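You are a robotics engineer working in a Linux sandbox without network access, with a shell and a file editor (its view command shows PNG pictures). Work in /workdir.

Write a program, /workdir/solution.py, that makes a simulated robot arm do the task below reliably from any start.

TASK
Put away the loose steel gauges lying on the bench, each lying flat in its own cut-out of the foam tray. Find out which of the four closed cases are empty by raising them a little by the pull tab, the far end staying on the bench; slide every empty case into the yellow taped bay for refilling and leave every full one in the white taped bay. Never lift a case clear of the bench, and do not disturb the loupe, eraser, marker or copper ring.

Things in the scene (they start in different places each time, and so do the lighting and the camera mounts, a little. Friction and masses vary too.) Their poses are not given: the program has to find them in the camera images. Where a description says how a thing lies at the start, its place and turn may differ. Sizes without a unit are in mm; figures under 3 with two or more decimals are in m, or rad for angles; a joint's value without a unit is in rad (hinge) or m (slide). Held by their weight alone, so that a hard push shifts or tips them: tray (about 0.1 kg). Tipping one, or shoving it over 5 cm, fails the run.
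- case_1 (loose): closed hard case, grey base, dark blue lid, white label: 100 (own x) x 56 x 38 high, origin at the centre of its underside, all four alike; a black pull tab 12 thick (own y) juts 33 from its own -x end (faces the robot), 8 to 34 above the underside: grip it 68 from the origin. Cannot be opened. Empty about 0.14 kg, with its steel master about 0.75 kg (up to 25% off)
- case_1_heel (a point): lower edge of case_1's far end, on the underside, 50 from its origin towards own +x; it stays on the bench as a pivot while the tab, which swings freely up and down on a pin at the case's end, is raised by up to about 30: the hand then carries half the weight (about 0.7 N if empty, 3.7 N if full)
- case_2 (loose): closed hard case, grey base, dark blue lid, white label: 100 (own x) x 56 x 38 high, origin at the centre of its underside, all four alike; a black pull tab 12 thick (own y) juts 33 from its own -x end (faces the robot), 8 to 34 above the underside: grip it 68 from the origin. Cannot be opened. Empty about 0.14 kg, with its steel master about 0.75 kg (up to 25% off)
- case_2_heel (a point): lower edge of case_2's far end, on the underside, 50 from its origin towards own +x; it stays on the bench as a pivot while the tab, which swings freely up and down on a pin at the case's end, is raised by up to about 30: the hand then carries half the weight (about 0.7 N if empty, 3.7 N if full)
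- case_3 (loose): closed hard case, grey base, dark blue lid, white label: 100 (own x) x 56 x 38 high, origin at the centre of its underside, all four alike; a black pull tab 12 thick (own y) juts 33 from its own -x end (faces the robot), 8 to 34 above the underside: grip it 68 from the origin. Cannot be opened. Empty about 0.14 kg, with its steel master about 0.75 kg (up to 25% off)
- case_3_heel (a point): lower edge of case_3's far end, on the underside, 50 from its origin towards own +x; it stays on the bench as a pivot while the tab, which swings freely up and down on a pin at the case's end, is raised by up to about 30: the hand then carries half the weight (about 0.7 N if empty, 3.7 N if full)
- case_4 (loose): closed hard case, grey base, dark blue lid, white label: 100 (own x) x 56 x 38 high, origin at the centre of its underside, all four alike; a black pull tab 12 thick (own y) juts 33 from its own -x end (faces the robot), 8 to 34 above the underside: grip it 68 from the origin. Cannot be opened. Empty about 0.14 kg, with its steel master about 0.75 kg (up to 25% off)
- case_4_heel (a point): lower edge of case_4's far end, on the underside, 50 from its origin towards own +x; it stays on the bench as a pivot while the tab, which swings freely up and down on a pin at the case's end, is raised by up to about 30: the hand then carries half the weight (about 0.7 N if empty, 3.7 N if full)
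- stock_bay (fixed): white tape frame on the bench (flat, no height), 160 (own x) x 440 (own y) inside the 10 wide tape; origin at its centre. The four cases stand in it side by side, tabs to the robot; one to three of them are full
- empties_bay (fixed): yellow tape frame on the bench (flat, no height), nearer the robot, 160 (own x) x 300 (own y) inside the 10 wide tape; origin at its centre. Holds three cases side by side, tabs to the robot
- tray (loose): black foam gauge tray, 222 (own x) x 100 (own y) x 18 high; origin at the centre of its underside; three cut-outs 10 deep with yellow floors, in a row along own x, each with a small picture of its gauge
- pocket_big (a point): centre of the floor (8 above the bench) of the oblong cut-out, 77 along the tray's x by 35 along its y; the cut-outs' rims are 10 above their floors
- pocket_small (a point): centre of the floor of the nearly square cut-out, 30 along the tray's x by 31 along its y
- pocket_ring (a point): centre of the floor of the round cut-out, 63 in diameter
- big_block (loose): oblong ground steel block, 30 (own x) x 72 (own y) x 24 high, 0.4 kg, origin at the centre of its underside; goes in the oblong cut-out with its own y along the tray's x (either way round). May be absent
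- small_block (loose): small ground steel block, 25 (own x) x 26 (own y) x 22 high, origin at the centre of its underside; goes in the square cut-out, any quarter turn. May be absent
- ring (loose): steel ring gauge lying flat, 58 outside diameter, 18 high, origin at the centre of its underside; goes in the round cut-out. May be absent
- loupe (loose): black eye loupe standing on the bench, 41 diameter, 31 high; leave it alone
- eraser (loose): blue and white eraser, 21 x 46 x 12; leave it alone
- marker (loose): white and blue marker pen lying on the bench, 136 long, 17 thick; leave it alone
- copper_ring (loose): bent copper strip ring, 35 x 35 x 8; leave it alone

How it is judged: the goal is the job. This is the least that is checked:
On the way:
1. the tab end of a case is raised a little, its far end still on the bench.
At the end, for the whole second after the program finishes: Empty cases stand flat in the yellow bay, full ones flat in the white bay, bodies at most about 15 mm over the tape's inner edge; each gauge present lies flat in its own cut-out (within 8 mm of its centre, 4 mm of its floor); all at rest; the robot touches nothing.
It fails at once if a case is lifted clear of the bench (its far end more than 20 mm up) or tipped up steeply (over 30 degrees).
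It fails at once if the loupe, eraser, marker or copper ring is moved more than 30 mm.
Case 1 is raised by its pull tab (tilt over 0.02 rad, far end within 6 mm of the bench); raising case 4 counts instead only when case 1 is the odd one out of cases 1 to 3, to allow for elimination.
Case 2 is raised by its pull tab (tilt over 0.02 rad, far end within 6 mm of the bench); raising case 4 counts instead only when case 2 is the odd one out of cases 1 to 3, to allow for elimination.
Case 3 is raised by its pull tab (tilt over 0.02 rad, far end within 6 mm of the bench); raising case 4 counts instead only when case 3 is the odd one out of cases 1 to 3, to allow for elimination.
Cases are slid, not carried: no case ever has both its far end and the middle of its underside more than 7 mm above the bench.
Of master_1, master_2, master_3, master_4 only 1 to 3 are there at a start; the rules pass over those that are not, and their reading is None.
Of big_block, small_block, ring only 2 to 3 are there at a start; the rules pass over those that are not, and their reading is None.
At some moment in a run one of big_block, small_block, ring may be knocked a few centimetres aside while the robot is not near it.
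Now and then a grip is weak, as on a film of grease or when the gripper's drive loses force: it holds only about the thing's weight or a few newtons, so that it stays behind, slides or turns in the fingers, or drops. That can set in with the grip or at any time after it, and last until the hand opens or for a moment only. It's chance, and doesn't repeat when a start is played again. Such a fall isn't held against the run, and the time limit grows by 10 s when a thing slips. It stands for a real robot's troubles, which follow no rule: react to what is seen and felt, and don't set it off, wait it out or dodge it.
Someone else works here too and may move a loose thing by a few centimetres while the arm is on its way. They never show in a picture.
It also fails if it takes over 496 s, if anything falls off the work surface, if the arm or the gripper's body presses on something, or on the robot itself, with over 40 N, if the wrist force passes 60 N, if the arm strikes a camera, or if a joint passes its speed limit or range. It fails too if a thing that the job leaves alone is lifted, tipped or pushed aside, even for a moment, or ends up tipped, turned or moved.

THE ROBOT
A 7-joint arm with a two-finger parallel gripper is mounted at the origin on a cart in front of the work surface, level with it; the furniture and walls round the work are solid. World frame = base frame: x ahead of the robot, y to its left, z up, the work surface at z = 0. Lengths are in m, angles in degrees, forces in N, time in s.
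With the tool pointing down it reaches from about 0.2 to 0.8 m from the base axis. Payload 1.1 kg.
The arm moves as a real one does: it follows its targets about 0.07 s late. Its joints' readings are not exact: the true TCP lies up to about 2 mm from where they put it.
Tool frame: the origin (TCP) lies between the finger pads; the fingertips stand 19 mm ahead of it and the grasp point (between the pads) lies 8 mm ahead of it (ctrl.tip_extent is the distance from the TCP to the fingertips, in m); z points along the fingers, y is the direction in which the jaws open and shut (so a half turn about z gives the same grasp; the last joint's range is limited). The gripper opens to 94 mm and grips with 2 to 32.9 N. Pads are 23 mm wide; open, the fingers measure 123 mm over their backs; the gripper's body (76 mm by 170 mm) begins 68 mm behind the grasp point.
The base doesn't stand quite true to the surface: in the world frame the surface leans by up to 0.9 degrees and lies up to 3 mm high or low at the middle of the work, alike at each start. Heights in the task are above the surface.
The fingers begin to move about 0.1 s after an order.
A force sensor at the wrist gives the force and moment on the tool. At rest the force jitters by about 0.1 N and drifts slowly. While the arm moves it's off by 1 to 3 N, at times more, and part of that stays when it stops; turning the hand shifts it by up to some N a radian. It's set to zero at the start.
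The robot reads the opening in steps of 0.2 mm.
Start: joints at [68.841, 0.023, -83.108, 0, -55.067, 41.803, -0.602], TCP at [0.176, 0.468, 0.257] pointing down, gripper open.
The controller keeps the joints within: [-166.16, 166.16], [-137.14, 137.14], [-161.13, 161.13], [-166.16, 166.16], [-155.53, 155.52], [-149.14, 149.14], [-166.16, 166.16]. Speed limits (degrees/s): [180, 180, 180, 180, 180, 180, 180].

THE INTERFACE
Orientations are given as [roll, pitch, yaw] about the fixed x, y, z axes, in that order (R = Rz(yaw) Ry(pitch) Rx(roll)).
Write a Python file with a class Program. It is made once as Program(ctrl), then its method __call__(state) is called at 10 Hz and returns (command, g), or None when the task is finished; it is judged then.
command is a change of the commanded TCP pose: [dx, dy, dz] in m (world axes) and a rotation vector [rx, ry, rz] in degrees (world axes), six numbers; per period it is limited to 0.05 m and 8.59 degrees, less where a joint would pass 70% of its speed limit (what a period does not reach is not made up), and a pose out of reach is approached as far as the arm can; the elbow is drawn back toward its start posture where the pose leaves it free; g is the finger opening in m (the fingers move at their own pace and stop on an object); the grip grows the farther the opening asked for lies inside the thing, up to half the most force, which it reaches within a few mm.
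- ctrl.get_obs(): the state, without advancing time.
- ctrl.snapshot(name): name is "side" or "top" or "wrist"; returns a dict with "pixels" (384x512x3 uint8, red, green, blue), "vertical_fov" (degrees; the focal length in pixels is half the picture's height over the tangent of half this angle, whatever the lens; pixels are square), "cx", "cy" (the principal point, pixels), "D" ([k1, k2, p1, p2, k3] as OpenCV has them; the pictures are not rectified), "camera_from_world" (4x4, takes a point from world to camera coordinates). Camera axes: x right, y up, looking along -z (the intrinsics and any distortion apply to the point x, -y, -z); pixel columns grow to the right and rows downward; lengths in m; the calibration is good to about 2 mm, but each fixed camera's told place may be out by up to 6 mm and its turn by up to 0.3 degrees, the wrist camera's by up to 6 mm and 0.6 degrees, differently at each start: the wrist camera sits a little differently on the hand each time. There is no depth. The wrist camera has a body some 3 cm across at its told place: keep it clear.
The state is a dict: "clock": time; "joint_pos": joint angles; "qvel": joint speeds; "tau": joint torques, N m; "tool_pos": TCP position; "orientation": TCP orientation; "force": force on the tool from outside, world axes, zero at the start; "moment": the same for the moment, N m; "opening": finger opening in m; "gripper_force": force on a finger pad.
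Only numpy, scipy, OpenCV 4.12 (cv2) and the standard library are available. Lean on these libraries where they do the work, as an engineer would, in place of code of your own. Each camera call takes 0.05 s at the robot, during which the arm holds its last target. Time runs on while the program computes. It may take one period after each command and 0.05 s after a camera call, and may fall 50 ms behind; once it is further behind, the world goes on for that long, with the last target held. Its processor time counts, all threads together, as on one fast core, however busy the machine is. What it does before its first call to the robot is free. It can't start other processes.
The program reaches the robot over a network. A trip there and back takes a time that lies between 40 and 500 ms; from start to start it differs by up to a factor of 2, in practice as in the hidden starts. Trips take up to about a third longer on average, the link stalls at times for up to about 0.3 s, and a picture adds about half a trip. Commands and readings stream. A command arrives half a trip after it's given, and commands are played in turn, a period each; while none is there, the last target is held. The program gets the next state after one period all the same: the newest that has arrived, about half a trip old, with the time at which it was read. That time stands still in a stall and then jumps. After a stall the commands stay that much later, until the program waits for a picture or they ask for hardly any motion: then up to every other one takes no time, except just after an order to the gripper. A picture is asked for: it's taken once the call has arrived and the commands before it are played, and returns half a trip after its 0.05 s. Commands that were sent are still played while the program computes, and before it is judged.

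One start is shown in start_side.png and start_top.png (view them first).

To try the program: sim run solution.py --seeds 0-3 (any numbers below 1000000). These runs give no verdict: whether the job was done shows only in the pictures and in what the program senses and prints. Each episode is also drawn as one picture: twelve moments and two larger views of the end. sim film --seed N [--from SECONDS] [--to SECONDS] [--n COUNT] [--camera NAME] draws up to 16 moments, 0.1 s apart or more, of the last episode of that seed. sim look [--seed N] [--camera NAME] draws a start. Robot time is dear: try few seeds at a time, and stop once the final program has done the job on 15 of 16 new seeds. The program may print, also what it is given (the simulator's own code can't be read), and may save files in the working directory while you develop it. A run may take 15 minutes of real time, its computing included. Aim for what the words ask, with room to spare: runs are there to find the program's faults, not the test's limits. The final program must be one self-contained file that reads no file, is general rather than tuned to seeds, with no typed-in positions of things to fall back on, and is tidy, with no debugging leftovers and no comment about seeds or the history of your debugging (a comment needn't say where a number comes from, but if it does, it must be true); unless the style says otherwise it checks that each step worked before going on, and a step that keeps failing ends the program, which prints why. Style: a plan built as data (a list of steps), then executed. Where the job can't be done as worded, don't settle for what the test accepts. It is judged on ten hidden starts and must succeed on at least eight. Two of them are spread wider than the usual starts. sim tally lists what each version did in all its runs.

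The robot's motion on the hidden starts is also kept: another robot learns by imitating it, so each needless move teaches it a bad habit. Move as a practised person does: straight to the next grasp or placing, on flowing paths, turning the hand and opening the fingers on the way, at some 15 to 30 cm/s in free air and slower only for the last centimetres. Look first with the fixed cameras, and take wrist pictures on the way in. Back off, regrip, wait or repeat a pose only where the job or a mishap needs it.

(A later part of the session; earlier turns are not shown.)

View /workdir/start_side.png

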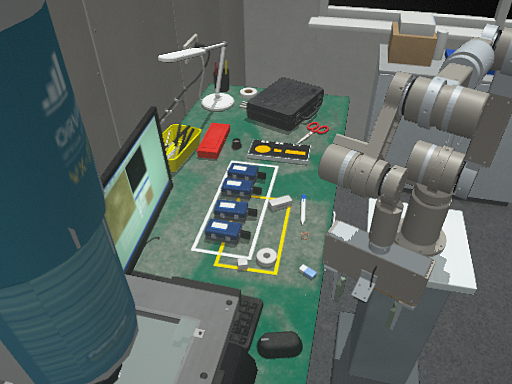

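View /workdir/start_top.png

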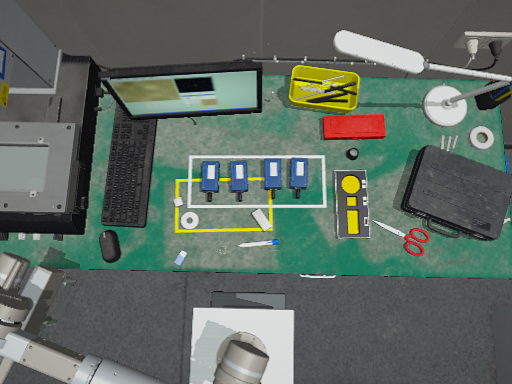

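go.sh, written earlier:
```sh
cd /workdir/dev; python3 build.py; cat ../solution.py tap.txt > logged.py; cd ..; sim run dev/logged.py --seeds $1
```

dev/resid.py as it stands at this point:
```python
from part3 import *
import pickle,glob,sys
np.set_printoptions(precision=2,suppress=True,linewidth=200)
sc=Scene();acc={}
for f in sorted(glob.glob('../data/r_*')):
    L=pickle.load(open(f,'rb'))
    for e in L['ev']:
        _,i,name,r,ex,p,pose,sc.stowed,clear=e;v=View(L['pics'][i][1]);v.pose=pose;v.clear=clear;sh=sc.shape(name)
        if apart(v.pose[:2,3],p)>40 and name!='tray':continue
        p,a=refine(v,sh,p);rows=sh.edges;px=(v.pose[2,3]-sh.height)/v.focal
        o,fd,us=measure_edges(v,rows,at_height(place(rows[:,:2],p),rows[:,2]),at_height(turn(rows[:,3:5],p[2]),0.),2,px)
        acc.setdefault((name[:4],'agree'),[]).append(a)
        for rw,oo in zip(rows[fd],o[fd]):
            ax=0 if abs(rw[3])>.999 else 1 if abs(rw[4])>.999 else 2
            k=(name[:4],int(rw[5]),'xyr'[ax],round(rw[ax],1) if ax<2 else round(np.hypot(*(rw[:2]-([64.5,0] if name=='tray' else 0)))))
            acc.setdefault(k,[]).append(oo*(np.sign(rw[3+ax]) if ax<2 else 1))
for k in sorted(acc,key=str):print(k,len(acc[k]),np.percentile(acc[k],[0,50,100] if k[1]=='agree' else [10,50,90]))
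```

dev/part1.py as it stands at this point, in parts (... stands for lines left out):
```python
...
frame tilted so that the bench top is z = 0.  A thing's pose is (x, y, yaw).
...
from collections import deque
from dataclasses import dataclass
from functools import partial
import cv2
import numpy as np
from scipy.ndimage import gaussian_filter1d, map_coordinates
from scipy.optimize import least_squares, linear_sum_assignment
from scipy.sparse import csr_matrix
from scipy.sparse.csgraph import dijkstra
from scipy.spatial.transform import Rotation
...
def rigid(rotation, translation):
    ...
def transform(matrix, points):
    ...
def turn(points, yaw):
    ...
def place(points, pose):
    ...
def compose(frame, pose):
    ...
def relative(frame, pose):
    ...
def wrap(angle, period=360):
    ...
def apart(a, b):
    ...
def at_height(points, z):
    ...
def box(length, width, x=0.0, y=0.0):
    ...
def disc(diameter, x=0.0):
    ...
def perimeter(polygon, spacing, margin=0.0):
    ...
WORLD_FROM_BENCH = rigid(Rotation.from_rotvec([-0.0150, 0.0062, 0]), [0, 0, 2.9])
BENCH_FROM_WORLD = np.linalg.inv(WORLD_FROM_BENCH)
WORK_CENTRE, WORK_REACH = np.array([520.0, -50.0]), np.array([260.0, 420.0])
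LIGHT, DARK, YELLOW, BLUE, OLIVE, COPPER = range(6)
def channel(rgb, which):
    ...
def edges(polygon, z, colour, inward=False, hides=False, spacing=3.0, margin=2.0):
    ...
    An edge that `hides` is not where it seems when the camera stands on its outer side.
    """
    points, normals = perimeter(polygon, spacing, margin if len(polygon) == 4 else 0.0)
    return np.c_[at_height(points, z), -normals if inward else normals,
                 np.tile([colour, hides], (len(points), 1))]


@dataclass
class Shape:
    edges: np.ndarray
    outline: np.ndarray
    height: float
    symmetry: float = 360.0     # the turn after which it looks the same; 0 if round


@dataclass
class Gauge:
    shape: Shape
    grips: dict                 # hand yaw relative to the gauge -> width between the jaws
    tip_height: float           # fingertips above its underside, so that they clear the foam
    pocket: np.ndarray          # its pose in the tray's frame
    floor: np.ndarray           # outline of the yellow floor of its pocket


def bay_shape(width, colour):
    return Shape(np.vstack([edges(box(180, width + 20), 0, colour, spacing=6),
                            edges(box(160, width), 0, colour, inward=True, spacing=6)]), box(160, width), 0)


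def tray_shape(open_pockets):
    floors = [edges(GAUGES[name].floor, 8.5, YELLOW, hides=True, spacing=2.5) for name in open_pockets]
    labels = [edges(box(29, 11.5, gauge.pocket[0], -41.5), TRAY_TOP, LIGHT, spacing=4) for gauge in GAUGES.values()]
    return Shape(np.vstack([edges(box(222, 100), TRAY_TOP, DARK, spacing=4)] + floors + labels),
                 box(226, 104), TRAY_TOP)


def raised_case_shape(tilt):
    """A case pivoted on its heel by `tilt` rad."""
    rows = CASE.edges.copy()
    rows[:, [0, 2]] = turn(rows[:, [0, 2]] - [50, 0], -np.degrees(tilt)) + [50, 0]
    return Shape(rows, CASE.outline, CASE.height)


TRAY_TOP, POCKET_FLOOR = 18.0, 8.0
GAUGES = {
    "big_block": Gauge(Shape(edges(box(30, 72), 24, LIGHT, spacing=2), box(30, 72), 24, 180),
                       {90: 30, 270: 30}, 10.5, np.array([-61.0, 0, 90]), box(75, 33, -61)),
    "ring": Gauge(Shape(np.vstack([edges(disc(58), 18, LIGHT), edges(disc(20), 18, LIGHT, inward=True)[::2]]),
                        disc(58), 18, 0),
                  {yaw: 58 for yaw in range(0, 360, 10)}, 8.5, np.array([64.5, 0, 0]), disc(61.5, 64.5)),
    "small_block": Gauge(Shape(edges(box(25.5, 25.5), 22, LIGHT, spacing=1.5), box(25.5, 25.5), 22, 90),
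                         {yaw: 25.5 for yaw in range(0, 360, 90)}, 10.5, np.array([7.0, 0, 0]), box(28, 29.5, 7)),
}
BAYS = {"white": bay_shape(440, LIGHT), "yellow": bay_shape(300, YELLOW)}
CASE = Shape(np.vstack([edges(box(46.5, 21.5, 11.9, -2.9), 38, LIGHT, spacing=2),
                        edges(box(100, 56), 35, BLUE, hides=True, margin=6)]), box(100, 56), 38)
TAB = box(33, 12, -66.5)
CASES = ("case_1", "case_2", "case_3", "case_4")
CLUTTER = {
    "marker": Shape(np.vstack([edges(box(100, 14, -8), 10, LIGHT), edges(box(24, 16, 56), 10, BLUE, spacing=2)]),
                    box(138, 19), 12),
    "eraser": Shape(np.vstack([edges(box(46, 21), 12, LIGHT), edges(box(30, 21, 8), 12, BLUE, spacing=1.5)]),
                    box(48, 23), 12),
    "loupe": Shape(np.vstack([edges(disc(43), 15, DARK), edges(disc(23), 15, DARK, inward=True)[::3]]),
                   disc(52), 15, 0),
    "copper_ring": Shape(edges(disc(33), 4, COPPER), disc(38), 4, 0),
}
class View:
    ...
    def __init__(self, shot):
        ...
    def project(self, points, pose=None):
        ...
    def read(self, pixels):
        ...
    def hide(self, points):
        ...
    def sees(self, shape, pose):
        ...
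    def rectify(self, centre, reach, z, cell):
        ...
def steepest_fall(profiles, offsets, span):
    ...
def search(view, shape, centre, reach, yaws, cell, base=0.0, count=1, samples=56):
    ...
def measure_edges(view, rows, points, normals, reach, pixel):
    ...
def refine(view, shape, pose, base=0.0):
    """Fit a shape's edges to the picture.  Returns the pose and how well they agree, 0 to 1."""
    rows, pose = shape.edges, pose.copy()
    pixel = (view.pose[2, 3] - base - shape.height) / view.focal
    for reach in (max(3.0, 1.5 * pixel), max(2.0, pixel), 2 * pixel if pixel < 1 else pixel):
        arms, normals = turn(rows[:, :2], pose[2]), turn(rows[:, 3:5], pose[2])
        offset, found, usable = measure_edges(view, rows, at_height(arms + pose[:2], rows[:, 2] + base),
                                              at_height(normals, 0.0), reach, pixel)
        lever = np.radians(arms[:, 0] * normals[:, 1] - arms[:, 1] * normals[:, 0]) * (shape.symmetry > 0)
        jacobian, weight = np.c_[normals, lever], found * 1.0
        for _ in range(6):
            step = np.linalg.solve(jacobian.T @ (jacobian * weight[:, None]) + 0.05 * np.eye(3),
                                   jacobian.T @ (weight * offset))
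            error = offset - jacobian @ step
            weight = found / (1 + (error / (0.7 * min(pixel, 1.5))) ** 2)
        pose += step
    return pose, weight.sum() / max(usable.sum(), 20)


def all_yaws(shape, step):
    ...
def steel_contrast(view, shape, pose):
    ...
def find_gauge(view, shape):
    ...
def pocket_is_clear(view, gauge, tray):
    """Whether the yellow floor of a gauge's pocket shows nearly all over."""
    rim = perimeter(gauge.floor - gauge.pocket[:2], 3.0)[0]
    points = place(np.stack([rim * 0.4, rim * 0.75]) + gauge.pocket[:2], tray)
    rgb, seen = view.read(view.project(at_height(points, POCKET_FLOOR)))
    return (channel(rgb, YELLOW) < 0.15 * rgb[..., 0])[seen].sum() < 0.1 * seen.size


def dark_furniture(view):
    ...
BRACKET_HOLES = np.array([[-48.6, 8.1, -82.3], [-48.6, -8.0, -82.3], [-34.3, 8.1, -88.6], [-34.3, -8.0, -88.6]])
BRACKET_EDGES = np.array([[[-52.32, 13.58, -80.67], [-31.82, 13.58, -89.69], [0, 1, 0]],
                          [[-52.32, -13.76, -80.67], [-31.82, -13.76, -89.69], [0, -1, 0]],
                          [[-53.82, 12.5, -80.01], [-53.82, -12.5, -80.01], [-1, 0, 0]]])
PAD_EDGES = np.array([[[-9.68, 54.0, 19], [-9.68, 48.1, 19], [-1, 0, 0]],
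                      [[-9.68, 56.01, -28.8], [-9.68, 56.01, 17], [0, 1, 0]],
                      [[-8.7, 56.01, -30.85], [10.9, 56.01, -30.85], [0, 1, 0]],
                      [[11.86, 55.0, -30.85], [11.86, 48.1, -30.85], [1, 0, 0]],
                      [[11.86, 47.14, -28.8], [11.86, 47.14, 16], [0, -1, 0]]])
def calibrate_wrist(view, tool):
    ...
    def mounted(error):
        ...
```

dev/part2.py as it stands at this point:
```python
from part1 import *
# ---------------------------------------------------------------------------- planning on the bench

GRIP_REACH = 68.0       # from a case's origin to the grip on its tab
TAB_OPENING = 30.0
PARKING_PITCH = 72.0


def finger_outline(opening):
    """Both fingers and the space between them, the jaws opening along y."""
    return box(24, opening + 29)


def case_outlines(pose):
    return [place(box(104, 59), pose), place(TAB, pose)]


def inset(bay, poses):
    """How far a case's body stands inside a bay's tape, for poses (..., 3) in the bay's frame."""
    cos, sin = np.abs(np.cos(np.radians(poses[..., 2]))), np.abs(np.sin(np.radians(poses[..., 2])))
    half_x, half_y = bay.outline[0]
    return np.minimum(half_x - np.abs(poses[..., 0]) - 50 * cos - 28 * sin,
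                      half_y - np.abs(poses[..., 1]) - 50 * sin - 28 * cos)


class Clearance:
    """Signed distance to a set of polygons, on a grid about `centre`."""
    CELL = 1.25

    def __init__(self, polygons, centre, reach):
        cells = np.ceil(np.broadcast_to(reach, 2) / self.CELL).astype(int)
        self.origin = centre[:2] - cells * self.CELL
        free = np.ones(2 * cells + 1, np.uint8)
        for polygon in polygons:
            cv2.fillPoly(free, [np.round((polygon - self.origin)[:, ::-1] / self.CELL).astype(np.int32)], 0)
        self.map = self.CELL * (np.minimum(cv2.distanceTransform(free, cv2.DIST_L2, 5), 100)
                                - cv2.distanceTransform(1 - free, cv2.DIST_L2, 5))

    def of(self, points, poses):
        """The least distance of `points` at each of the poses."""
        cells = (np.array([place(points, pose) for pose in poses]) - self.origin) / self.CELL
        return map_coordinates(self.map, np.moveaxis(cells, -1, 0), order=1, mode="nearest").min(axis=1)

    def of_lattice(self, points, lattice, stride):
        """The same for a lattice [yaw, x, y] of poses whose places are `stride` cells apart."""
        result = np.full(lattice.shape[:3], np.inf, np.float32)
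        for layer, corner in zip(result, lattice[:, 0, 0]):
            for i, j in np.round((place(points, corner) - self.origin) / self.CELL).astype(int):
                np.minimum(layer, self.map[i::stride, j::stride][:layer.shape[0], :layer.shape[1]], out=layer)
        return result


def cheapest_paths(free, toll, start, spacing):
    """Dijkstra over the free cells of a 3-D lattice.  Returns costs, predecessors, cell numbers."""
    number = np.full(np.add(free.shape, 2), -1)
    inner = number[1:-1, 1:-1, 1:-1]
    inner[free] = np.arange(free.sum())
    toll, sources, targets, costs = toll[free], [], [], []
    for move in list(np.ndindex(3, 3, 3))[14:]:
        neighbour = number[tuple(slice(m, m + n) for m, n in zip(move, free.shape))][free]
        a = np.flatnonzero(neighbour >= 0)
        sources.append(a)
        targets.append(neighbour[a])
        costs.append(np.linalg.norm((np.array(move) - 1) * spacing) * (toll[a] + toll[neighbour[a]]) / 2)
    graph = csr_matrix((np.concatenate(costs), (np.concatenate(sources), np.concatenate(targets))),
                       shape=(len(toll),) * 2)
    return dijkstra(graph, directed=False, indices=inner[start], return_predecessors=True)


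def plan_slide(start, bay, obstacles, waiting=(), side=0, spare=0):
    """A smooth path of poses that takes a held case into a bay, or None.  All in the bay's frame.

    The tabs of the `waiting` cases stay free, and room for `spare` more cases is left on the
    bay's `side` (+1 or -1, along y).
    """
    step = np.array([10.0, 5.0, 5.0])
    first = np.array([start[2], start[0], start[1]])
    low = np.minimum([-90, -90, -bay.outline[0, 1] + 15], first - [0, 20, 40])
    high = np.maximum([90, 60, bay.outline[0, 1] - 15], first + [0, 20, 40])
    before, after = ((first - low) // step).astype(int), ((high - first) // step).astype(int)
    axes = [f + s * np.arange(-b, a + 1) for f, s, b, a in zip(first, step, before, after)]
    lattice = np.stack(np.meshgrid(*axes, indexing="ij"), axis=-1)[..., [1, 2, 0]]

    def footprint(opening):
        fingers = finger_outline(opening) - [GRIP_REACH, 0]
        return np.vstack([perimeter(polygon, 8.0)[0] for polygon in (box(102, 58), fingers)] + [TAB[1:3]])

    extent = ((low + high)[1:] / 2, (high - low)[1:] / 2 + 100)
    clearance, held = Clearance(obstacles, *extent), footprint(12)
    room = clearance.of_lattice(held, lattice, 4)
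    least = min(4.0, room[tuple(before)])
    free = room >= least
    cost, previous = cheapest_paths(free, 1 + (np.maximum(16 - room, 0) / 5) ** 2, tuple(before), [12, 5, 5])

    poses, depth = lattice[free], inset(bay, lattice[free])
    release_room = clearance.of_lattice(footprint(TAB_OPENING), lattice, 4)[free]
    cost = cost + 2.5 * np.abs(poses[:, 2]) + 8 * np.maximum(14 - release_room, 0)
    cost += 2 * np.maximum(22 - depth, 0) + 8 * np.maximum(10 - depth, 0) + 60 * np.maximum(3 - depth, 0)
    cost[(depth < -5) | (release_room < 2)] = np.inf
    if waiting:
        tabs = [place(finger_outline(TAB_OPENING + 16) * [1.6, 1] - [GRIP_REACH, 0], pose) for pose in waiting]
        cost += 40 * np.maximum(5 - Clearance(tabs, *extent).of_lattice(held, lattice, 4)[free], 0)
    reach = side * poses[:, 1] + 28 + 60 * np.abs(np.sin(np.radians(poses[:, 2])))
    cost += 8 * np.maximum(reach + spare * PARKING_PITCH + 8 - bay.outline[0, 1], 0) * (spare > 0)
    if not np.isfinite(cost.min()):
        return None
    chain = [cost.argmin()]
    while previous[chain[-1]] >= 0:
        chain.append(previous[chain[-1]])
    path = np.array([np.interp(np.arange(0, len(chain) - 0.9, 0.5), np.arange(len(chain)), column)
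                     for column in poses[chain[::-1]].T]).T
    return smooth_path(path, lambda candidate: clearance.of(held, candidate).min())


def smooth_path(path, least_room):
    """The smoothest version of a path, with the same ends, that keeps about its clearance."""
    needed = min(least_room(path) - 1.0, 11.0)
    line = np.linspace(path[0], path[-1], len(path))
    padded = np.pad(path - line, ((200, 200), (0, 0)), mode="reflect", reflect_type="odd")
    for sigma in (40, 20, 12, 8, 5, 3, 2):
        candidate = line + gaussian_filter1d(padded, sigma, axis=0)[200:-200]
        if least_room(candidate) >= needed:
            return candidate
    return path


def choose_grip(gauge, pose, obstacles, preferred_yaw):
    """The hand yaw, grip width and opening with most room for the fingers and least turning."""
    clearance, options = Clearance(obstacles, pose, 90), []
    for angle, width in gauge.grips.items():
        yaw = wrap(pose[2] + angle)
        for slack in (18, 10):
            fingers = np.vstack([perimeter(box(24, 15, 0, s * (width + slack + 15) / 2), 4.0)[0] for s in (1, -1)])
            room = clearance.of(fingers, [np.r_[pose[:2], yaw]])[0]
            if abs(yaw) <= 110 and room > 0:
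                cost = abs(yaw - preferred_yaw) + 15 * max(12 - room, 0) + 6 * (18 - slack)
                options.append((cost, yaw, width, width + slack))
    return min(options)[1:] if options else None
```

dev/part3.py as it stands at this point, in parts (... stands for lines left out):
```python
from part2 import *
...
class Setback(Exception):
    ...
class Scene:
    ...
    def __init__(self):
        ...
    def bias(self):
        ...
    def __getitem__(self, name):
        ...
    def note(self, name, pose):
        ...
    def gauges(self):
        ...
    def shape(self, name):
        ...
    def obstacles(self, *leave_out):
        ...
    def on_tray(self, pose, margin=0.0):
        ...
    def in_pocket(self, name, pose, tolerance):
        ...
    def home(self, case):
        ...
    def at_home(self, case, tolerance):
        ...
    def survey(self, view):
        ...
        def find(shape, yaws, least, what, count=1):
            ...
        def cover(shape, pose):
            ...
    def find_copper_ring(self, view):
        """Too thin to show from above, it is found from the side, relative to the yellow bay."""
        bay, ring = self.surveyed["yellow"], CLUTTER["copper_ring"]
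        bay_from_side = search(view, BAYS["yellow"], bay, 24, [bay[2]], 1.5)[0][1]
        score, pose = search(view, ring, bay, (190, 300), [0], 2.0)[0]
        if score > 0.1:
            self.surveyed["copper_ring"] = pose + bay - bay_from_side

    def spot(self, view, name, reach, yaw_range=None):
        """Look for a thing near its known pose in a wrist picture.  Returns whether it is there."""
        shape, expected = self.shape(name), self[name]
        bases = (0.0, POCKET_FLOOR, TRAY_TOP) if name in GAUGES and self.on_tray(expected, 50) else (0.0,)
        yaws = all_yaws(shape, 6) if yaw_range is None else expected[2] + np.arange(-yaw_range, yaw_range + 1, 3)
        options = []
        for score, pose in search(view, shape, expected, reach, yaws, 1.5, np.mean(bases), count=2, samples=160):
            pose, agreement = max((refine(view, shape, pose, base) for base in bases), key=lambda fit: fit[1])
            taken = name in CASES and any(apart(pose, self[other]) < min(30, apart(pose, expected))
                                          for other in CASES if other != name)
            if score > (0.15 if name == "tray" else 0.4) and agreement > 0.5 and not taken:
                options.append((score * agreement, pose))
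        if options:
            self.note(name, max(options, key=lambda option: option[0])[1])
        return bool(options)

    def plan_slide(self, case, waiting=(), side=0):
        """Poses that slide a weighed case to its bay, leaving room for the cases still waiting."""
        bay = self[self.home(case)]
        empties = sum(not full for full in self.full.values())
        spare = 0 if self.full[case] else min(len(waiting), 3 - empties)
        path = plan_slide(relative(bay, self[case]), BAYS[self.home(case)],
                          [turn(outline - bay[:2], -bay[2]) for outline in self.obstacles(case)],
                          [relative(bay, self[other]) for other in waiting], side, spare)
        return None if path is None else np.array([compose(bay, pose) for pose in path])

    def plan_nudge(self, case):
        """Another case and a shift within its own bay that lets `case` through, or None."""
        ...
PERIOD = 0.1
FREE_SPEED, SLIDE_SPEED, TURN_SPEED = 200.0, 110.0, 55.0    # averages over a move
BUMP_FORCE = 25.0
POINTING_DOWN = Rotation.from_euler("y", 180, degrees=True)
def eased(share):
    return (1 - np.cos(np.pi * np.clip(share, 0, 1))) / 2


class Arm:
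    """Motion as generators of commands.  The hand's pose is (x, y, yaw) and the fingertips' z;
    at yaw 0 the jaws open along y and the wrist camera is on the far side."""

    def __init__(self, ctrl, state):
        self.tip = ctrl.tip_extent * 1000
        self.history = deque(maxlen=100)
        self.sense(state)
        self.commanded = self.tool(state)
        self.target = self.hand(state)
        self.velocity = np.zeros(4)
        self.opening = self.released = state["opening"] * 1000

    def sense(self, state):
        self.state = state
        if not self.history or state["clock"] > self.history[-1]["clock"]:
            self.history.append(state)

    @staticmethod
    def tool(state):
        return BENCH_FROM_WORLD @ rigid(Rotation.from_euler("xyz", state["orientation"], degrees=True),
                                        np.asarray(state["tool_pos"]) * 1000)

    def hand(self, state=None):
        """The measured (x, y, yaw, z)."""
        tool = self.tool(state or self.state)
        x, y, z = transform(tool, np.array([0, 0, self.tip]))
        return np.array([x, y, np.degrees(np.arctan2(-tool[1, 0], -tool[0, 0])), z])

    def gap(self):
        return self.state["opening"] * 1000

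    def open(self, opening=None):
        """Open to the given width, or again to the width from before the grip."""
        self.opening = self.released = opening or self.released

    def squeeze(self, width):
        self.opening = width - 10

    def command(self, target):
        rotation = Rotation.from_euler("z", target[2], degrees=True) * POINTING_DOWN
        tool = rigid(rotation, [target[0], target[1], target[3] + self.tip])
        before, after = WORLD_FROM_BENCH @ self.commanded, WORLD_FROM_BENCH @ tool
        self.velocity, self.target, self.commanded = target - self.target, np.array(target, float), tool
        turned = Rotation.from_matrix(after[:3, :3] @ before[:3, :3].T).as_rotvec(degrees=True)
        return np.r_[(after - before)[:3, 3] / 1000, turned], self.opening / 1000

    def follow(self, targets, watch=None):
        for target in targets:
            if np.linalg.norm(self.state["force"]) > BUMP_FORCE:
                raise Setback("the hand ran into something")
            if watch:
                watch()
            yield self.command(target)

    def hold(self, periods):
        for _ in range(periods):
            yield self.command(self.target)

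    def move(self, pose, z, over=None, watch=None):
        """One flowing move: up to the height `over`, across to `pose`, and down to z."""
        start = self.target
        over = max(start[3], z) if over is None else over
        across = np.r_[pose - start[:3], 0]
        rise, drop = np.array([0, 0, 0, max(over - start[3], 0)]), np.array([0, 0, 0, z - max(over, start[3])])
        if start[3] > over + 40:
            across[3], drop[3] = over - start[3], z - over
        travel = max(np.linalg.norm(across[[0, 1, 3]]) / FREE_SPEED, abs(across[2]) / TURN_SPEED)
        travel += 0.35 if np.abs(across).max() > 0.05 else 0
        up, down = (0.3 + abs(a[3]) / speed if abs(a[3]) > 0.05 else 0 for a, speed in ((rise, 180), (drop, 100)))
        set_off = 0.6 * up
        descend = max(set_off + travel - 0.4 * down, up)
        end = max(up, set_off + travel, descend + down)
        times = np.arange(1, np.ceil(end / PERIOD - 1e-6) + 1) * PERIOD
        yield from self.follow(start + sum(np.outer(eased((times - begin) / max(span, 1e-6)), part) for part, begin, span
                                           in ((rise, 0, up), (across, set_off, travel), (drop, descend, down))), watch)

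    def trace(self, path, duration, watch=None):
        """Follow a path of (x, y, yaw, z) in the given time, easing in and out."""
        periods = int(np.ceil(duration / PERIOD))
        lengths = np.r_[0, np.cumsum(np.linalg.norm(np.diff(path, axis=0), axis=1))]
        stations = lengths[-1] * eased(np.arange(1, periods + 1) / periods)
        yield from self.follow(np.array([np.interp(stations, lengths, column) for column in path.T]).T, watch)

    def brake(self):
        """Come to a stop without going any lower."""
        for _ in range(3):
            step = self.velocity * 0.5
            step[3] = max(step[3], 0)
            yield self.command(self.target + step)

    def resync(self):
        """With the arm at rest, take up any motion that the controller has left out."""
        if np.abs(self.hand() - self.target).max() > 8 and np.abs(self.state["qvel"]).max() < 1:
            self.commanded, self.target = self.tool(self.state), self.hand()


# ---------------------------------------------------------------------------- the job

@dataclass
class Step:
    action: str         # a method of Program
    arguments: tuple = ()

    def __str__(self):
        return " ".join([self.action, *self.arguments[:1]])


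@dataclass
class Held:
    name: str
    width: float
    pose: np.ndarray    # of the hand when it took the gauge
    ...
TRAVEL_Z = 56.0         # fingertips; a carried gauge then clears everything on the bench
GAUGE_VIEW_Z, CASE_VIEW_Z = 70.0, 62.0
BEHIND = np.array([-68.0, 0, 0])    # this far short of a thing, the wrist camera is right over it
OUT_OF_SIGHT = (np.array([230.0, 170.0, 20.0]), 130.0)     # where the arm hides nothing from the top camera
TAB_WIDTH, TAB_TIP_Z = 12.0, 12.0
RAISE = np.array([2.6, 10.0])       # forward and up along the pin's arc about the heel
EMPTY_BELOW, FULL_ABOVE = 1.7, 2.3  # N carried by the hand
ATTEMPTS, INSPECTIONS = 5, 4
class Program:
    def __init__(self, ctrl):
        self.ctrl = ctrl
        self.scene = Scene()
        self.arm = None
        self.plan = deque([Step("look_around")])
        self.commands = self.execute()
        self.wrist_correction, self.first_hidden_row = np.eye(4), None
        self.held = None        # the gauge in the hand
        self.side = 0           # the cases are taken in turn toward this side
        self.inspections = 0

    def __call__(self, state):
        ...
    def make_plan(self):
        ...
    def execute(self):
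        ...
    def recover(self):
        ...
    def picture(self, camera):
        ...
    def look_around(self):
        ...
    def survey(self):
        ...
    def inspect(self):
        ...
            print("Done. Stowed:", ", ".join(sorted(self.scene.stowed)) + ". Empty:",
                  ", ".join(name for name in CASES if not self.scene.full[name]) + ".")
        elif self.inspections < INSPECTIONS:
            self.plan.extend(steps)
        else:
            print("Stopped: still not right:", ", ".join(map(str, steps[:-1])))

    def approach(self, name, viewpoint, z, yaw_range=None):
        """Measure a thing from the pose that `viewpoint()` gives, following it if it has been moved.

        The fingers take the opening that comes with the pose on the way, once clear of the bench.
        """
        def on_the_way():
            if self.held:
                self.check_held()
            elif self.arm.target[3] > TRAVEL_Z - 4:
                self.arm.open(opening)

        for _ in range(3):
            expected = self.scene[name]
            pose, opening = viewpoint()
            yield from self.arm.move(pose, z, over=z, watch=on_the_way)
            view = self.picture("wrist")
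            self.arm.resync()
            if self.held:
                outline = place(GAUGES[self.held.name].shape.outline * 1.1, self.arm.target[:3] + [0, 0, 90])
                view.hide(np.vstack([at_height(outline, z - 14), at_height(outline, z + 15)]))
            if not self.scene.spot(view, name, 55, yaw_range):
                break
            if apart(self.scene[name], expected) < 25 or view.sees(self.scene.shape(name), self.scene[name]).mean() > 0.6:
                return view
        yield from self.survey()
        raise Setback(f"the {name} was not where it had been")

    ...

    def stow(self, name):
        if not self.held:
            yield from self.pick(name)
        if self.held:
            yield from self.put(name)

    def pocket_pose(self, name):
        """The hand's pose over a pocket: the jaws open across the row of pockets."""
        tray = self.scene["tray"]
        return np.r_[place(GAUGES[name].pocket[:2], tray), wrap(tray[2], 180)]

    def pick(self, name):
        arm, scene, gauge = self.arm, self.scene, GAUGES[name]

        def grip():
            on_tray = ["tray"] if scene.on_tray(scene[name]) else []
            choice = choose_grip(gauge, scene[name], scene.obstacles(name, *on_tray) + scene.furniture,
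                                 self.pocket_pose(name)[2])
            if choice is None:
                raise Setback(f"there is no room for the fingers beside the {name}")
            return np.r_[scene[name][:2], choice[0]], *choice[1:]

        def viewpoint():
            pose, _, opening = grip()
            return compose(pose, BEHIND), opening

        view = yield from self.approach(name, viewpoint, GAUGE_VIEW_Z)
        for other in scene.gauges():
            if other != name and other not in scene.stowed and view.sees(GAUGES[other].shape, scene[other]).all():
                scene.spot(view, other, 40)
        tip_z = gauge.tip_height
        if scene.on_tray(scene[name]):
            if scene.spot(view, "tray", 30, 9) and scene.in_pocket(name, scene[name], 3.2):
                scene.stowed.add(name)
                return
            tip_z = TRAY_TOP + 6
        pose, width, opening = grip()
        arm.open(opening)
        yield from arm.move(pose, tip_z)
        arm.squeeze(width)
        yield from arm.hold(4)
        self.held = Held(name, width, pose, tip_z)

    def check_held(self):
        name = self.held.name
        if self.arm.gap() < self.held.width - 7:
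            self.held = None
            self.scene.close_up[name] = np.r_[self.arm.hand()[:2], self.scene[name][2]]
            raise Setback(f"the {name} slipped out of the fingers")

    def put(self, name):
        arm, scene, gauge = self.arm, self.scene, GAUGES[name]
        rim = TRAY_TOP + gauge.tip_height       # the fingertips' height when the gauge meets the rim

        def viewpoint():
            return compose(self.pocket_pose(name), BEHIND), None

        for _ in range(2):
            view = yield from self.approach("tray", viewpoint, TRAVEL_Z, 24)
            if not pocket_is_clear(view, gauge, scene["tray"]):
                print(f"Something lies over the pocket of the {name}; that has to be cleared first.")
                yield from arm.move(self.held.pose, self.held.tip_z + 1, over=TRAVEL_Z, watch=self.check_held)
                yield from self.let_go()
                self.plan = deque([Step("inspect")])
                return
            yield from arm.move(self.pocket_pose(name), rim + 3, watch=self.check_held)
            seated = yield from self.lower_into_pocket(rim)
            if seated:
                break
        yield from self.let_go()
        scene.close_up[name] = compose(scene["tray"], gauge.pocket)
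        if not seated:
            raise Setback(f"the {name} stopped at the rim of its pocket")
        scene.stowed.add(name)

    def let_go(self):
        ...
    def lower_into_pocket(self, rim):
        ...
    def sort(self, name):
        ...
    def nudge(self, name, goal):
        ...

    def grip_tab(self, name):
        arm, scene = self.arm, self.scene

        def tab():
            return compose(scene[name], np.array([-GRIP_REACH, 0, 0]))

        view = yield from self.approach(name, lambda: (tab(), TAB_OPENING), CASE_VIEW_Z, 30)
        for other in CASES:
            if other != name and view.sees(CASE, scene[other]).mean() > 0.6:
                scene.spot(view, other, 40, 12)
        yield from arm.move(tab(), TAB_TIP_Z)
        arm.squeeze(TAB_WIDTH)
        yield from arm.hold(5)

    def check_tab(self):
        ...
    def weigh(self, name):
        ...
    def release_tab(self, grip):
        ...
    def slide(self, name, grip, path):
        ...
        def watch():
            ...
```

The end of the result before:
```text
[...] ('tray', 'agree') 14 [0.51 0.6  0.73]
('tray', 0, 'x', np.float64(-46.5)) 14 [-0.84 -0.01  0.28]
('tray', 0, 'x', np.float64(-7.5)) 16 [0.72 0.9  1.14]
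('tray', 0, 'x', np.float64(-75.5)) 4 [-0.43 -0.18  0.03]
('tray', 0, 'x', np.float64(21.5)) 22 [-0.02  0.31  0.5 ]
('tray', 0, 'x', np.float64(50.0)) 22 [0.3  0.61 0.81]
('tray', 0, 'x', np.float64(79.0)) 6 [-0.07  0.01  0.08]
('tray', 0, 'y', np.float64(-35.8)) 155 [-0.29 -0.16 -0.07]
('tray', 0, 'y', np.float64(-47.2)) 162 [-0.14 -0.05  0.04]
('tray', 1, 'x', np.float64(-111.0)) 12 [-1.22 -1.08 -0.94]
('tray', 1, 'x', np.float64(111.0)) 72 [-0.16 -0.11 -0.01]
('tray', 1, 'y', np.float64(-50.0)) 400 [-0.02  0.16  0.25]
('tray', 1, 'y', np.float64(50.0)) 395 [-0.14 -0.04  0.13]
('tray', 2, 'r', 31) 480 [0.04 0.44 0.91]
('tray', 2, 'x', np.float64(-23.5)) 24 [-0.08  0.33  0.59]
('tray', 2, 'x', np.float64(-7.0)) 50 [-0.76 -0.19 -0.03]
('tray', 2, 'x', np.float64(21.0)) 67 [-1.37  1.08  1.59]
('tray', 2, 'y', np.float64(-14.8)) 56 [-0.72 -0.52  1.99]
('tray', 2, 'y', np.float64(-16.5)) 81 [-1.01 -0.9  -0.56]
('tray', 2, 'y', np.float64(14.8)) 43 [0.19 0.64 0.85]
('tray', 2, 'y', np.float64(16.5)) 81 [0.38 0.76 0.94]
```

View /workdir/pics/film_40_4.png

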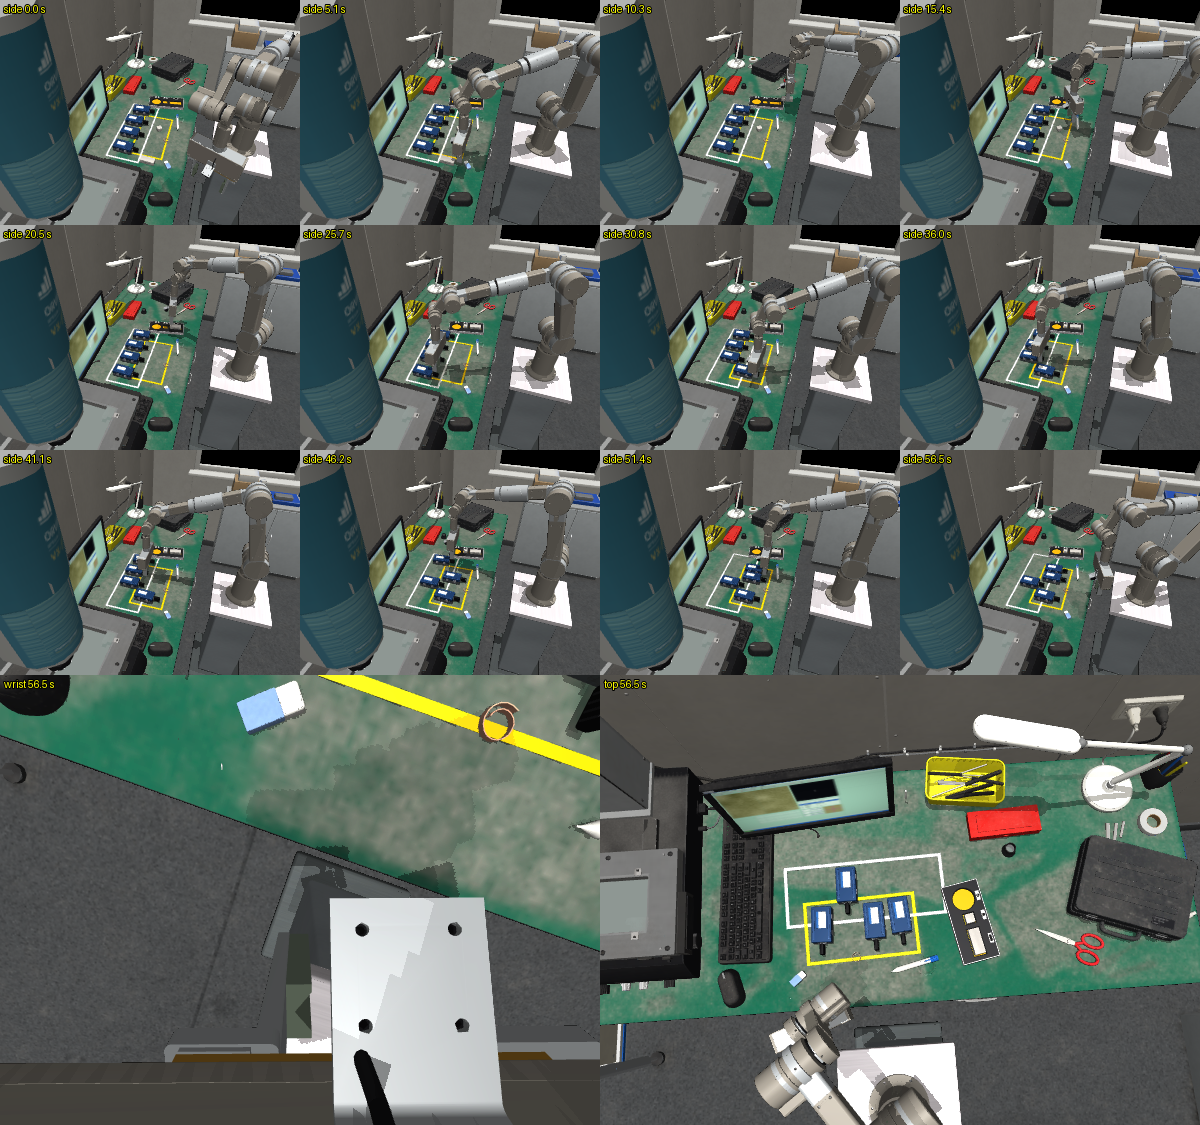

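```bash
cd /workdir/dev; cat > trayfit.py <<'E'
from part3 import *
import pickle,glob
np.set_printoptions(precision=2,suppress=True,linewidth=200)
V=[]
for f in sorted(glob.glob('../data/r_*'))[1:]:
    L=pickle.load(open(f,'rb'))
    for e in L['ev']:
        _,i,name,r,ex,p,pose,st,clear=e
        if name=='tray' and r:v=View(L['pics'][i][1]);v.pose=pose;v.clear=clear;V.append((v,p,st))
def model(q,st):
    bx,sx,rx,sh,ll,lb,ls,lr,rim=q;F={'big_block':box(77-sh,35-sh,bx),'small_block':box(30-sh,31-sh,sx),'ring':disc(63-sh,rx)}
    return np.vstack([edges(box(222+rim,99.8),18,DARK,spacing=4.1)]+[edges(F[n],8.3,YELLOW,hides=True,spacing=2.9) for n in F if n not in st]+[edges(box(ll,11.4,x,-41.6),18,LIGHT,spacing=4.4) for x in(lb,ls,lr)])
q=np.array([-61,7.3,64.5,.4,28.6,-61,7.3,64.5,0]);P=np.array([v[1] for v in V])
for it in range(3):
    M=[]
    for (v,_,st),p in zip(V,P):
        rows=model(q,st);n=turn(rows[:,3:5],p[2]);pts=place(rows[:,:2],p);o,fd,_=measure_edges(v,rows,at_height(pts,rows[:,2]),at_height(n,0.),2,.6);M.append((pts+n*o[:,None],n,fd))
    def res(x):return np.concatenate([((place(model(x[:9],v[2])[:,:2],p)-m[0])*m[1]).sum(1)[m[2]] for v,p,m in zip(V,x[9:].reshape(-1,3),M)]+[[x[8]*3]])
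    r=least_squares(res,np.r_[q,P.ravel()],loss='cauchy',f_scale=.3);q=r.x[:9];P=r.x[9:].reshape(-1,3);print(len(V),q,np.median(abs(r.fun)))
E
python3 trayfit.py
```

```text
Traceback (most recent call last):
  File "/workdir/dev/trayfit.py", line 19, in <module>
    r=least_squares(res,np.r_[q,P.ravel()],loss='cauchy',f_scale=.3);q=r.x[:9];P=r.x[9:].reshape(-1,3);print(len(V),q,np.median(abs(r.fun)))
  File "/workdir/dev/trayfit.py", line 18, in res
    def res(x):return np.concatenate([((place(model(x[:9],v[2])[:,:2],p)-m[0])*m[1]).sum(1)[m[2]] for v,p,m in zip(V,x[9:].reshape(-1,3),M)]+[[x[8]*3]])
                                        ~~~~~~~~~~~~~~~~~~~~~~~~~~~~~~~~^~~~~
ValueError: operands could not be broadcast together with shapes (1258,2) (412,2)
```

```bash
cd /workdir/dev; sed -i "s/r=least_squares(res,np.r_\[q,P.ravel()\],loss='cauchy',f_scale=.3);/x0=np.r_[q,P.ravel()];r=least_squares(lambda d:res(x0+d),x0*0,loss='cauchy',f_scale=.3);r.x+=x0;/" trayfit.py; python3 trayfit.py
```

```text
6 [-60.18   7.7   64.95   0.32  28.33 -60.21   7.78  64.94  -0.  ] 0.08412494838031517
6 [-60.16   7.7   64.95   0.31  28.32 -60.2    7.79  64.94  -0.  ] 0.08455020693488857
6 [-60.16   7.7   64.95   0.31  28.33 -60.19   7.79  64.94   0.  ] 0.0847887531984291
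```

```bash
cd /workdir/dev; cat > ed.py <<'E'
def edit(fn,pairs):
    s=open(fn).read()
    for a,b in pairs:
        assert s.count(a)==1,(fn,a,s.count(a))
        s=s.replace(a,b)
    open(fn,'w').write(s)
def between(fn,a,b,new):
    s=open(fn).read();i=s.index(a);j=s.index(b,i) if b else len(s);open(fn,'w').write(s[:i]+new+s[j:])
E
python3 - <<'E'
from ed import *
between('part1.py','@dataclass\nclass Gauge:','def bay_shape','''@dataclass(frozen=True)
class Grip:
    angle: float                # of the hand, relative to the gauge
    width: float
    shift: float = 0.0          # of the hand along its own x, from the gauge's centre
    lengthwise: bool = False    # in the tray the jaws then open along the row of pockets


@dataclass
class Gauge:
    shape: Shape
    grips: list
    tip_height: float           # fingertips above its underside, so that they clear the foam
    pocket: np.ndarray          # its pose in the tray's frame
    floor: np.ndarray           # outline of the yellow floor of its pocket


''')
between('part1.py','GAUGES = {','BAYS = ','''GAUGES = {
    "big_block": Gauge(
        Shape(edges(box(29.6, 71.5), 24, LIGHT, spacing=2), box(30, 72), 24, 180),
        [Grip(angle, 30, shift) for angle in (90, 270) for shift in (0, -7, 7, -14, 14)]
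        + [Grip(angle, 72, lengthwise=True) for angle in (0, 180)],
        10.5, np.array([-60.2, 0, 90]), box(76.7, 34.7, -60.2)),
    "ring": Gauge(
        Shape(np.vstack([edges(disc(56.7), 18, LIGHT), edges(disc(20.5), 18, LIGHT, inward=True)[::2]]),
              disc(58), 18, 0),
        [Grip(angle, 58) for angle in range(0, 360, 10)],
        8.5, np.array([64.9, 0, 0]), disc(62.7, 64.9)),
    "small_block": Gauge(
        Shape(edges(box(25.3, 25.3), 22, LIGHT, spacing=1.5), box(26, 26), 22, 90),
        [Grip(angle, 25.5) for angle in range(0, 360, 90)],
        10.5, np.array([7.7, 0, 0]), box(29.7, 30.7, 7.7)),
}
''')
edit('part1.py',[('8.5, YELLOW','8.3, YELLOW'),('box(29, 11.5, gauge.pocket[0], -41.5)','box(28.3, 11.4, gauge.pocket[0], -41.6)'),('edges(box(222, 100), TRAY_TOP','edges(box(222, 99.8), TRAY_TOP'),
('return pose, weight.sum() / max(usable.sum(), 20)','return pose, (found / (1 + (error / (1.5 * pixel)) ** 2)).sum() / max(usable.sum(), 20)'),
('''    rim = perimeter(gauge.floor - gauge.pocket[:2], 3.0)[0]
    points = place(np.stack([rim * 0.4, rim * 0.75]) + gauge.pocket[:2], tray)''','''    rim = perimeter(gauge.floor - gauge.pocket[:2], 3.0)[0]
    points = place(np.stack([rim * 0.4, rim * 0.75]) + gauge.pocket[:2], tray)'''),
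])
between('part2.py','def choose_grip',None,'''def choose_grip(gauge, pose, clearance, preferred_yaw):
    """The (grip, hand pose, opening) with room for the fingers and little turning, or None."""
    options = []
    for grip in gauge.grips:
        yaw = wrap(pose[2] + grip.angle)
        if abs(yaw) > 110:
            continue
        hand = np.r_[pose[:2] + turn([grip.shift, 0], yaw), yaw]
        for slack in (18, 11):
            fingers = np.vstack([perimeter(box(24, 15, 0, side * (grip.width + slack + 15) / 2), 4.0)[0]
                                 for side in (1, -1)])
            room = clearance.of(fingers, [hand])[0]
            if room > 2:
                cost = abs(yaw - preferred_yaw) + 15 * max(12 - room, 0) + 6 * (18 - slack)
                options.append((cost + 12 * abs(grip.shift) + 250 * grip.lengthwise, grip, hand, grip.width + slack))
    return min(options, key=lambda option: option[0])[1:] if options else None


def choose_push(gauge, pose, clearance):
    """Hand poses from and to which the shut fingers push a hemmed-in gauge free, or None."""
    body, fingers = perimeter(gauge.shape.outline, 4.0)[0], perimeter(finger_outline(0), 4.0)[0]
    options = []
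    for distance in (20, 35, 50):
        for heading in wrap(pose[2] + np.arange(0, 360, 15), 360):
            along = turn([1, 0], heading)
            goal = pose + np.r_[along * distance, 0]
            contact = np.r_[pose[:2] + along * ((turn(body, pose[2]) @ along).min() - 12), wrap(heading, 180)]
            start, end = contact - np.r_[along * 4, 0], contact + np.r_[along * distance, 0]
            room = min(clearance.of(fingers, np.linspace(start, end, 6)).min(),
                       clearance.of(body, np.linspace(pose, goal, 6)[1:]).min() + 3)
            if room > 2.5 and choose_grip(gauge, goal, clearance, 0.0):
                askew = abs(wrap(heading - pose[2], 90)) if gauge.shape.symmetry else 0
                options.append((askew + distance / 2 - 3 * min(room, 10), start, end, goal))
    return min(options, key=lambda option: option[0])[1:] if options else None
''')
between('part3.py','    def spot(','    def plan_slide','''    def spot(self, view, name, reach, yaw_range=None):
        """Look for a thing near its known pose in a wrist picture.  Returns whether it is there."""
        shape, expected = self.shape(name), self[name]
        bases = (0.0, POCKET_FLOOR, TRAY_TOP) if name in GAUGES and self.on_tray(expected, 50) else (0.0,)
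        yaws = all_yaws(shape, 6) if yaw_range is None else expected[2] + np.arange(-yaw_range, yaw_range + 1, 3)
        others = [] if name == "tray" else self.obstacles(name, "tray", *self.stowed)
        options = []
        for score, pose in search(view, shape, expected, reach, yaws, 1.5, np.mean(bases), count=2, samples=160):
            pose, agreement = max((refine(view, shape, pose, base) for base in bases), key=lambda fit: fit[1])
            mistaken = any(cv2.pointPolygonTest(other.astype(np.float32), tuple(pose[:2]), False) > 0
                           for other in others)
            if score > (0.15 if name == "tray" else 0.45) and agreement > 0.6 and not mistaken:
                options.append((score * agreement - apart(pose, expected) / 1000, pose))
        if options:
            self.note(name, max(options, key=lambda option: option[0])[1])
        return bool(options)

    def room_around(self, gauge):
        """What the fingers must keep off when they take a gauge."""
        under = ["tray"] if self.on_tray(self[gauge]) else []
        return Clearance(self.obstacles(gauge, *under) + self.furniture, self[gauge], 130)

''')
between('part3.py','    def pocket_pose','    def check_held','''    def pick(self, name):
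        arm, scene, gauge = self.arm, self.scene, GAUGES[name]

        def choose():
            return choose_grip(gauge, scene[name], scene.room_around(name), wrap(scene["tray"][2], 180))

        def viewpoint():
            _, pose, opening = choose() or (None, np.r_[scene[name][:2], 0], arm.released)
            return compose(pose, BEHIND), opening

        view = yield from self.approach(name, viewpoint, GAUGE_VIEW_Z, 85)
        for other in scene.gauges():
            if other != name and other not in scene.stowed and view.sees(GAUGES[other].shape, scene[other]).mean() > 0.5:
                scene.spot(view, other, 60)
        tip_z = gauge.tip_height
        if scene.on_tray(scene[name]):
            if scene.spot(view, "tray", 30, 9) and scene.in_pocket(name, scene[name], 3.2):
                scene.stowed.add(name)
                return
            tip_z = TRAY_TOP + 6
        choice = choose()
        if choice is None:
            yield from self.push_free(name, tip_z)
            raise Setback(f"the {name} was hemmed in and had to be pushed free")
        grip, pose, opening = choice
        arm.open(opening)
        yield from arm.move(pose, tip_z)
        arm.squeeze(grip.width)
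        yield from arm.hold(4)
        self.held = Held(name, grip, pose, tip_z)

    def push_free(self, name, tip_z):
        arm = self.arm
        push = choose_push(GAUGES[name], self.scene[name], self.scene.room_around(name))
        if push is None:
            raise Setback(f"there is no room for the fingers beside the {name}")
        start, end, self.scene.close_up[name] = push
        arm.open(1.0)
        yield from arm.move(start, tip_z)
        yield from arm.trace(at_height(np.array([start, end]), tip_z), 0.5 + apart(start, end) / 50)

''')
edit('part3.py',[
('self.held.width - 7','self.held.grip.width - 7'),
('    width: float\n    pose','    grip: Grip\n    pose'),
('def approach(self, name, viewpoint, z, yaw_range=None)','def approach(self, name, viewpoint, z, reach, yaw_range=None)'),
('self.scene.spot(view, name, 55, yaw_range)','self.scene.spot(view, name, reach, yaw_range)'),
('CASE_VIEW_Z, 30)','CASE_VIEW_Z, 55, 30)'),('TRAVEL_Z, 24)','TRAVEL_Z, 55, 24)'),
('''                outline = place(GAUGES[self.held.name].shape.outline * 1.1, self.arm.target[:3] + [0, 0, 90])
''','''                grip = self.held.grip
                outline = place(GAUGES[self.held.name].shape.outline * 1.1,
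                                compose(self.arm.target[:3], np.array([-grip.shift, 0, -grip.angle])))
'''),
('''        def viewpoint():
            return compose(self.pocket_pose(name), BEHIND), None
''','''        def over_pocket():
            yaw = wrap(scene["tray"][2] + 90 * grip.lengthwise, 180)
            return np.r_[place(gauge.pocket[:2], scene["tray"]) + turn([grip.shift, 0], yaw), yaw]

        def viewpoint():
            return compose(over_pocket(), BEHIND), None
'''),
('''        arm, scene, gauge = self.arm, self.scene, GAUGES[name]
        rim =''','''        arm, scene, gauge, grip = self.arm, self.scene, GAUGES[name], self.held.grip
        rim ='''),
('arm.move(self.pocket_pose(name), rim + 3','arm.move(over_pocket(), rim + 3'),
('''        self.held = None
        self.arm.open()
''','''        self.arm.open(self.held.grip.width + (6 if self.held.grip.lengthwise else 11))
        self.held = None
'''),
('''            if apart(self.scene[name], expected) < 25 or view.sees(self.scene.shape(name), self.scene[name]).mean() > 0.6:
                return view
''','''            pose = self.scene[name]
            if apart(pose, expected) < 25 or view.sees(self.scene.shape(name), pose).mean() > 0.7:
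                return view
'''),
])
E
cat > replay.py <<'E'
from part3 import *
import pickle,glob,sys
np.set_printoptions(precision=2,suppress=True,linewidth=200)
sc=Scene();acc={}
for f in sorted(glob.glob('../data/r_*'))[int(sys.argv[1]):]:
    L=pickle.load(open(f,'rb'))
    for e in L['ev']:
        _,i,name,r,ex,p,pose,sc.stowed,clear=e;v=View(L['pics'][i][1]);v.pose=pose;v.clear=clear;sh=sc.shape(name)
        yaws=all_yaws(sh,6) if name in GAUGES else ex[2]+np.arange(-24,25,3)
        c=[(s,refine(v,sh,q)[1]) for s,q in search(v,sh,ex,85 if name in GAUGES else 55,yaws,1.5,count=2,samples=160)]
        acc.setdefault(name[:4],[]).append(np.ravel(c))
for k,a in acc.items():a=np.array(a);print(k,len(a),'best min',a[:,:2].min(0),'med',np.median(a[:,:2],0),'second max',a[:,2:].max(0))
E
python3 replay.py 1; bash go.sh 2-3;  bash go.sh 5-8
```

```text
smal 3 best min [0.94 0.91] med [0.95 0.91] second max [0.61 0.53]
tray 6 best min [0.29 0.95] med [0.44 0.97] second max [0.03 0.1 ]
ring 7 best min [0.92 0.85] med [0.92 0.86] second max [0.31 0.24]
case 21 best min [0.51 0.94] med [0.81 0.97] second max [0.34 0.53]
big_ 2 best min [0.85 0.86] med [0.87 0.9 ] second max [0.55 0.44]
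seed 2: ran (63.09 s, 0.72 s of it while the program computed)
  peaks (forces smoothed over 0.04 s; joint_speed as a share of its limit): {'wrist_N': 5.13, 'joint_speed': 0.5}; upsets: ['big_block was moved 19 mm at 6.3 s', 'ring knocked at 58.8 s']
  printed:
    /workdir/data/r_1799221447997770090.pkl
    7.5 s, stow ring: the ring slipped out of the fingers
    case_1 loads the hand with 1.0 N: empty
    case_2 loads the hand with 4.2 N: full
    case_3 loads the hand with 4.2 N: full
    case_4 loads the hand with 0.8 N: empty
    Done. Stowed: big_block, ring. Empty: case_1, case_4.
seed 3: ran (68.27 s, 0.69 s of it while the program computed)
  peaks (forces smoothed over 0.04 s; joint_speed as a share of its limit): {'wrist_N': 5.08, 'joint_speed': 0.29}; upsets: ['big_block was moved 25 mm at 3.9 s', 'ring knocked at 36.8 s']
  printed:
    /workdir/data/r_1799221447814456640.pkl
    case_1 loads the hand with 0.6 N: empty
    case_2 loads the hand with 3.4 N: full
    case_3 loads the hand with 3.7 N: full
    case_4 loads the hand with 1.0 N: empty
    Done. Stowed: big_block, ring, small_block. Empty: case_1, case_4.
seed 2 drawn, picture: /workdir/pics/film_42_2.png
seed 3 drawn, picture: /workdir/pics/film_42_3.png
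2 run
seed 5: ran (69.75 s, 0.75 s of it while the program computed)
  peaks (forces smoothed over 0.04 s; joint_speed as a share of its limit): {'wrist_N': 5.17, 'joint_speed': 0.23}; upsets: ['ring knocked at 61.9 s']
  printed:
    /workdir/data/r_1799221584784787797.pkl
    case_4 loads the hand with 3.9 N: full
    case_3 loads the hand with 1.5 N: empty
    case_2 loads the hand with 0.6 N: empty
    case_1 loads the hand with 3.8 N: full
    Done. Stowed: big_block, ring, small_block. Empty: case_2, case_3.
seed 6: ran (63.62 s, 0.62 s of it while the program computed)
  peaks (forces smoothed over 0.04 s; joint_speed as a share of its limit): {'wrist_N': 5.11, 'joint_speed': 0.32}; upsets: ['big_block knocked at 25.4 s']
  printed:
    /workdir/data/r_1799221584931958573.pkl
    case_4 loads the hand with 3.5 N: full
    case_3 loads the hand with 1.3 N: empty
    case_2 loads the hand with 3.7 N: full
    case_1 loads the hand with 5.2 N: full
    Done. Stowed: big_block, ring, small_block. Empty: case_3.
seed 7: ran (60.99 s, 0.56 s of it while the program computed)
  peaks (forces smoothed over 0.04 s; joint_speed as a share of its limit): {'wrist_N': 5.18, 'joint_speed': 0.28}; upsets: ['big_block knocked at 33.3 s']
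  printed:
    /workdir/data/r_1799221584667967192.pkl
    case_1 loads the hand with 1.0 N: empty
    case_2 loads the hand with 3.8 N: full
    case_3 loads the hand with 3.7 N: full
    case_4 loads the hand with 3.3 N: full
    Done. Stowed: big_block, small_block. Empty: case_1.
seed 8: ran (75.83 s, 0.97 s of it while the program computed)
  peaks (forces smoothed over 0.04 s; joint_speed as a share of its limit): {'wrist_N': 7.7, 'joint_speed': 0.35}; upsets: ['big_block was moved 16 mm at 3.5 s', 'ring knocked at 20.2 s']
  printed:
    /workdir/data/r_1799221585218107795.pkl
    7.1 s, stow big_block: the big_block slipped out of the fingers
    33.9 s, stow ring: the ring was not where it had been
    case_4 loads the hand with 3.6 N: full
    case_3 loads the hand with 3.4 N: full
    case_2 loads the hand with 0.3 N: empty
    case_1 loads the hand with 1.0 N: empty
    Done. Stowed: big_block, ring, small_block. Empty: case_1, case_2.
seed 5 drawn, picture: /workdir/pics/film_46_5.png
seed 6 drawn, picture: /workdir/pics/film_46_6.png
seed 7 drawn, picture: /workdir/pics/film_46_7.png
seed 8 drawn, picture: /workdir/pics/film_46_8.png
4 run
```

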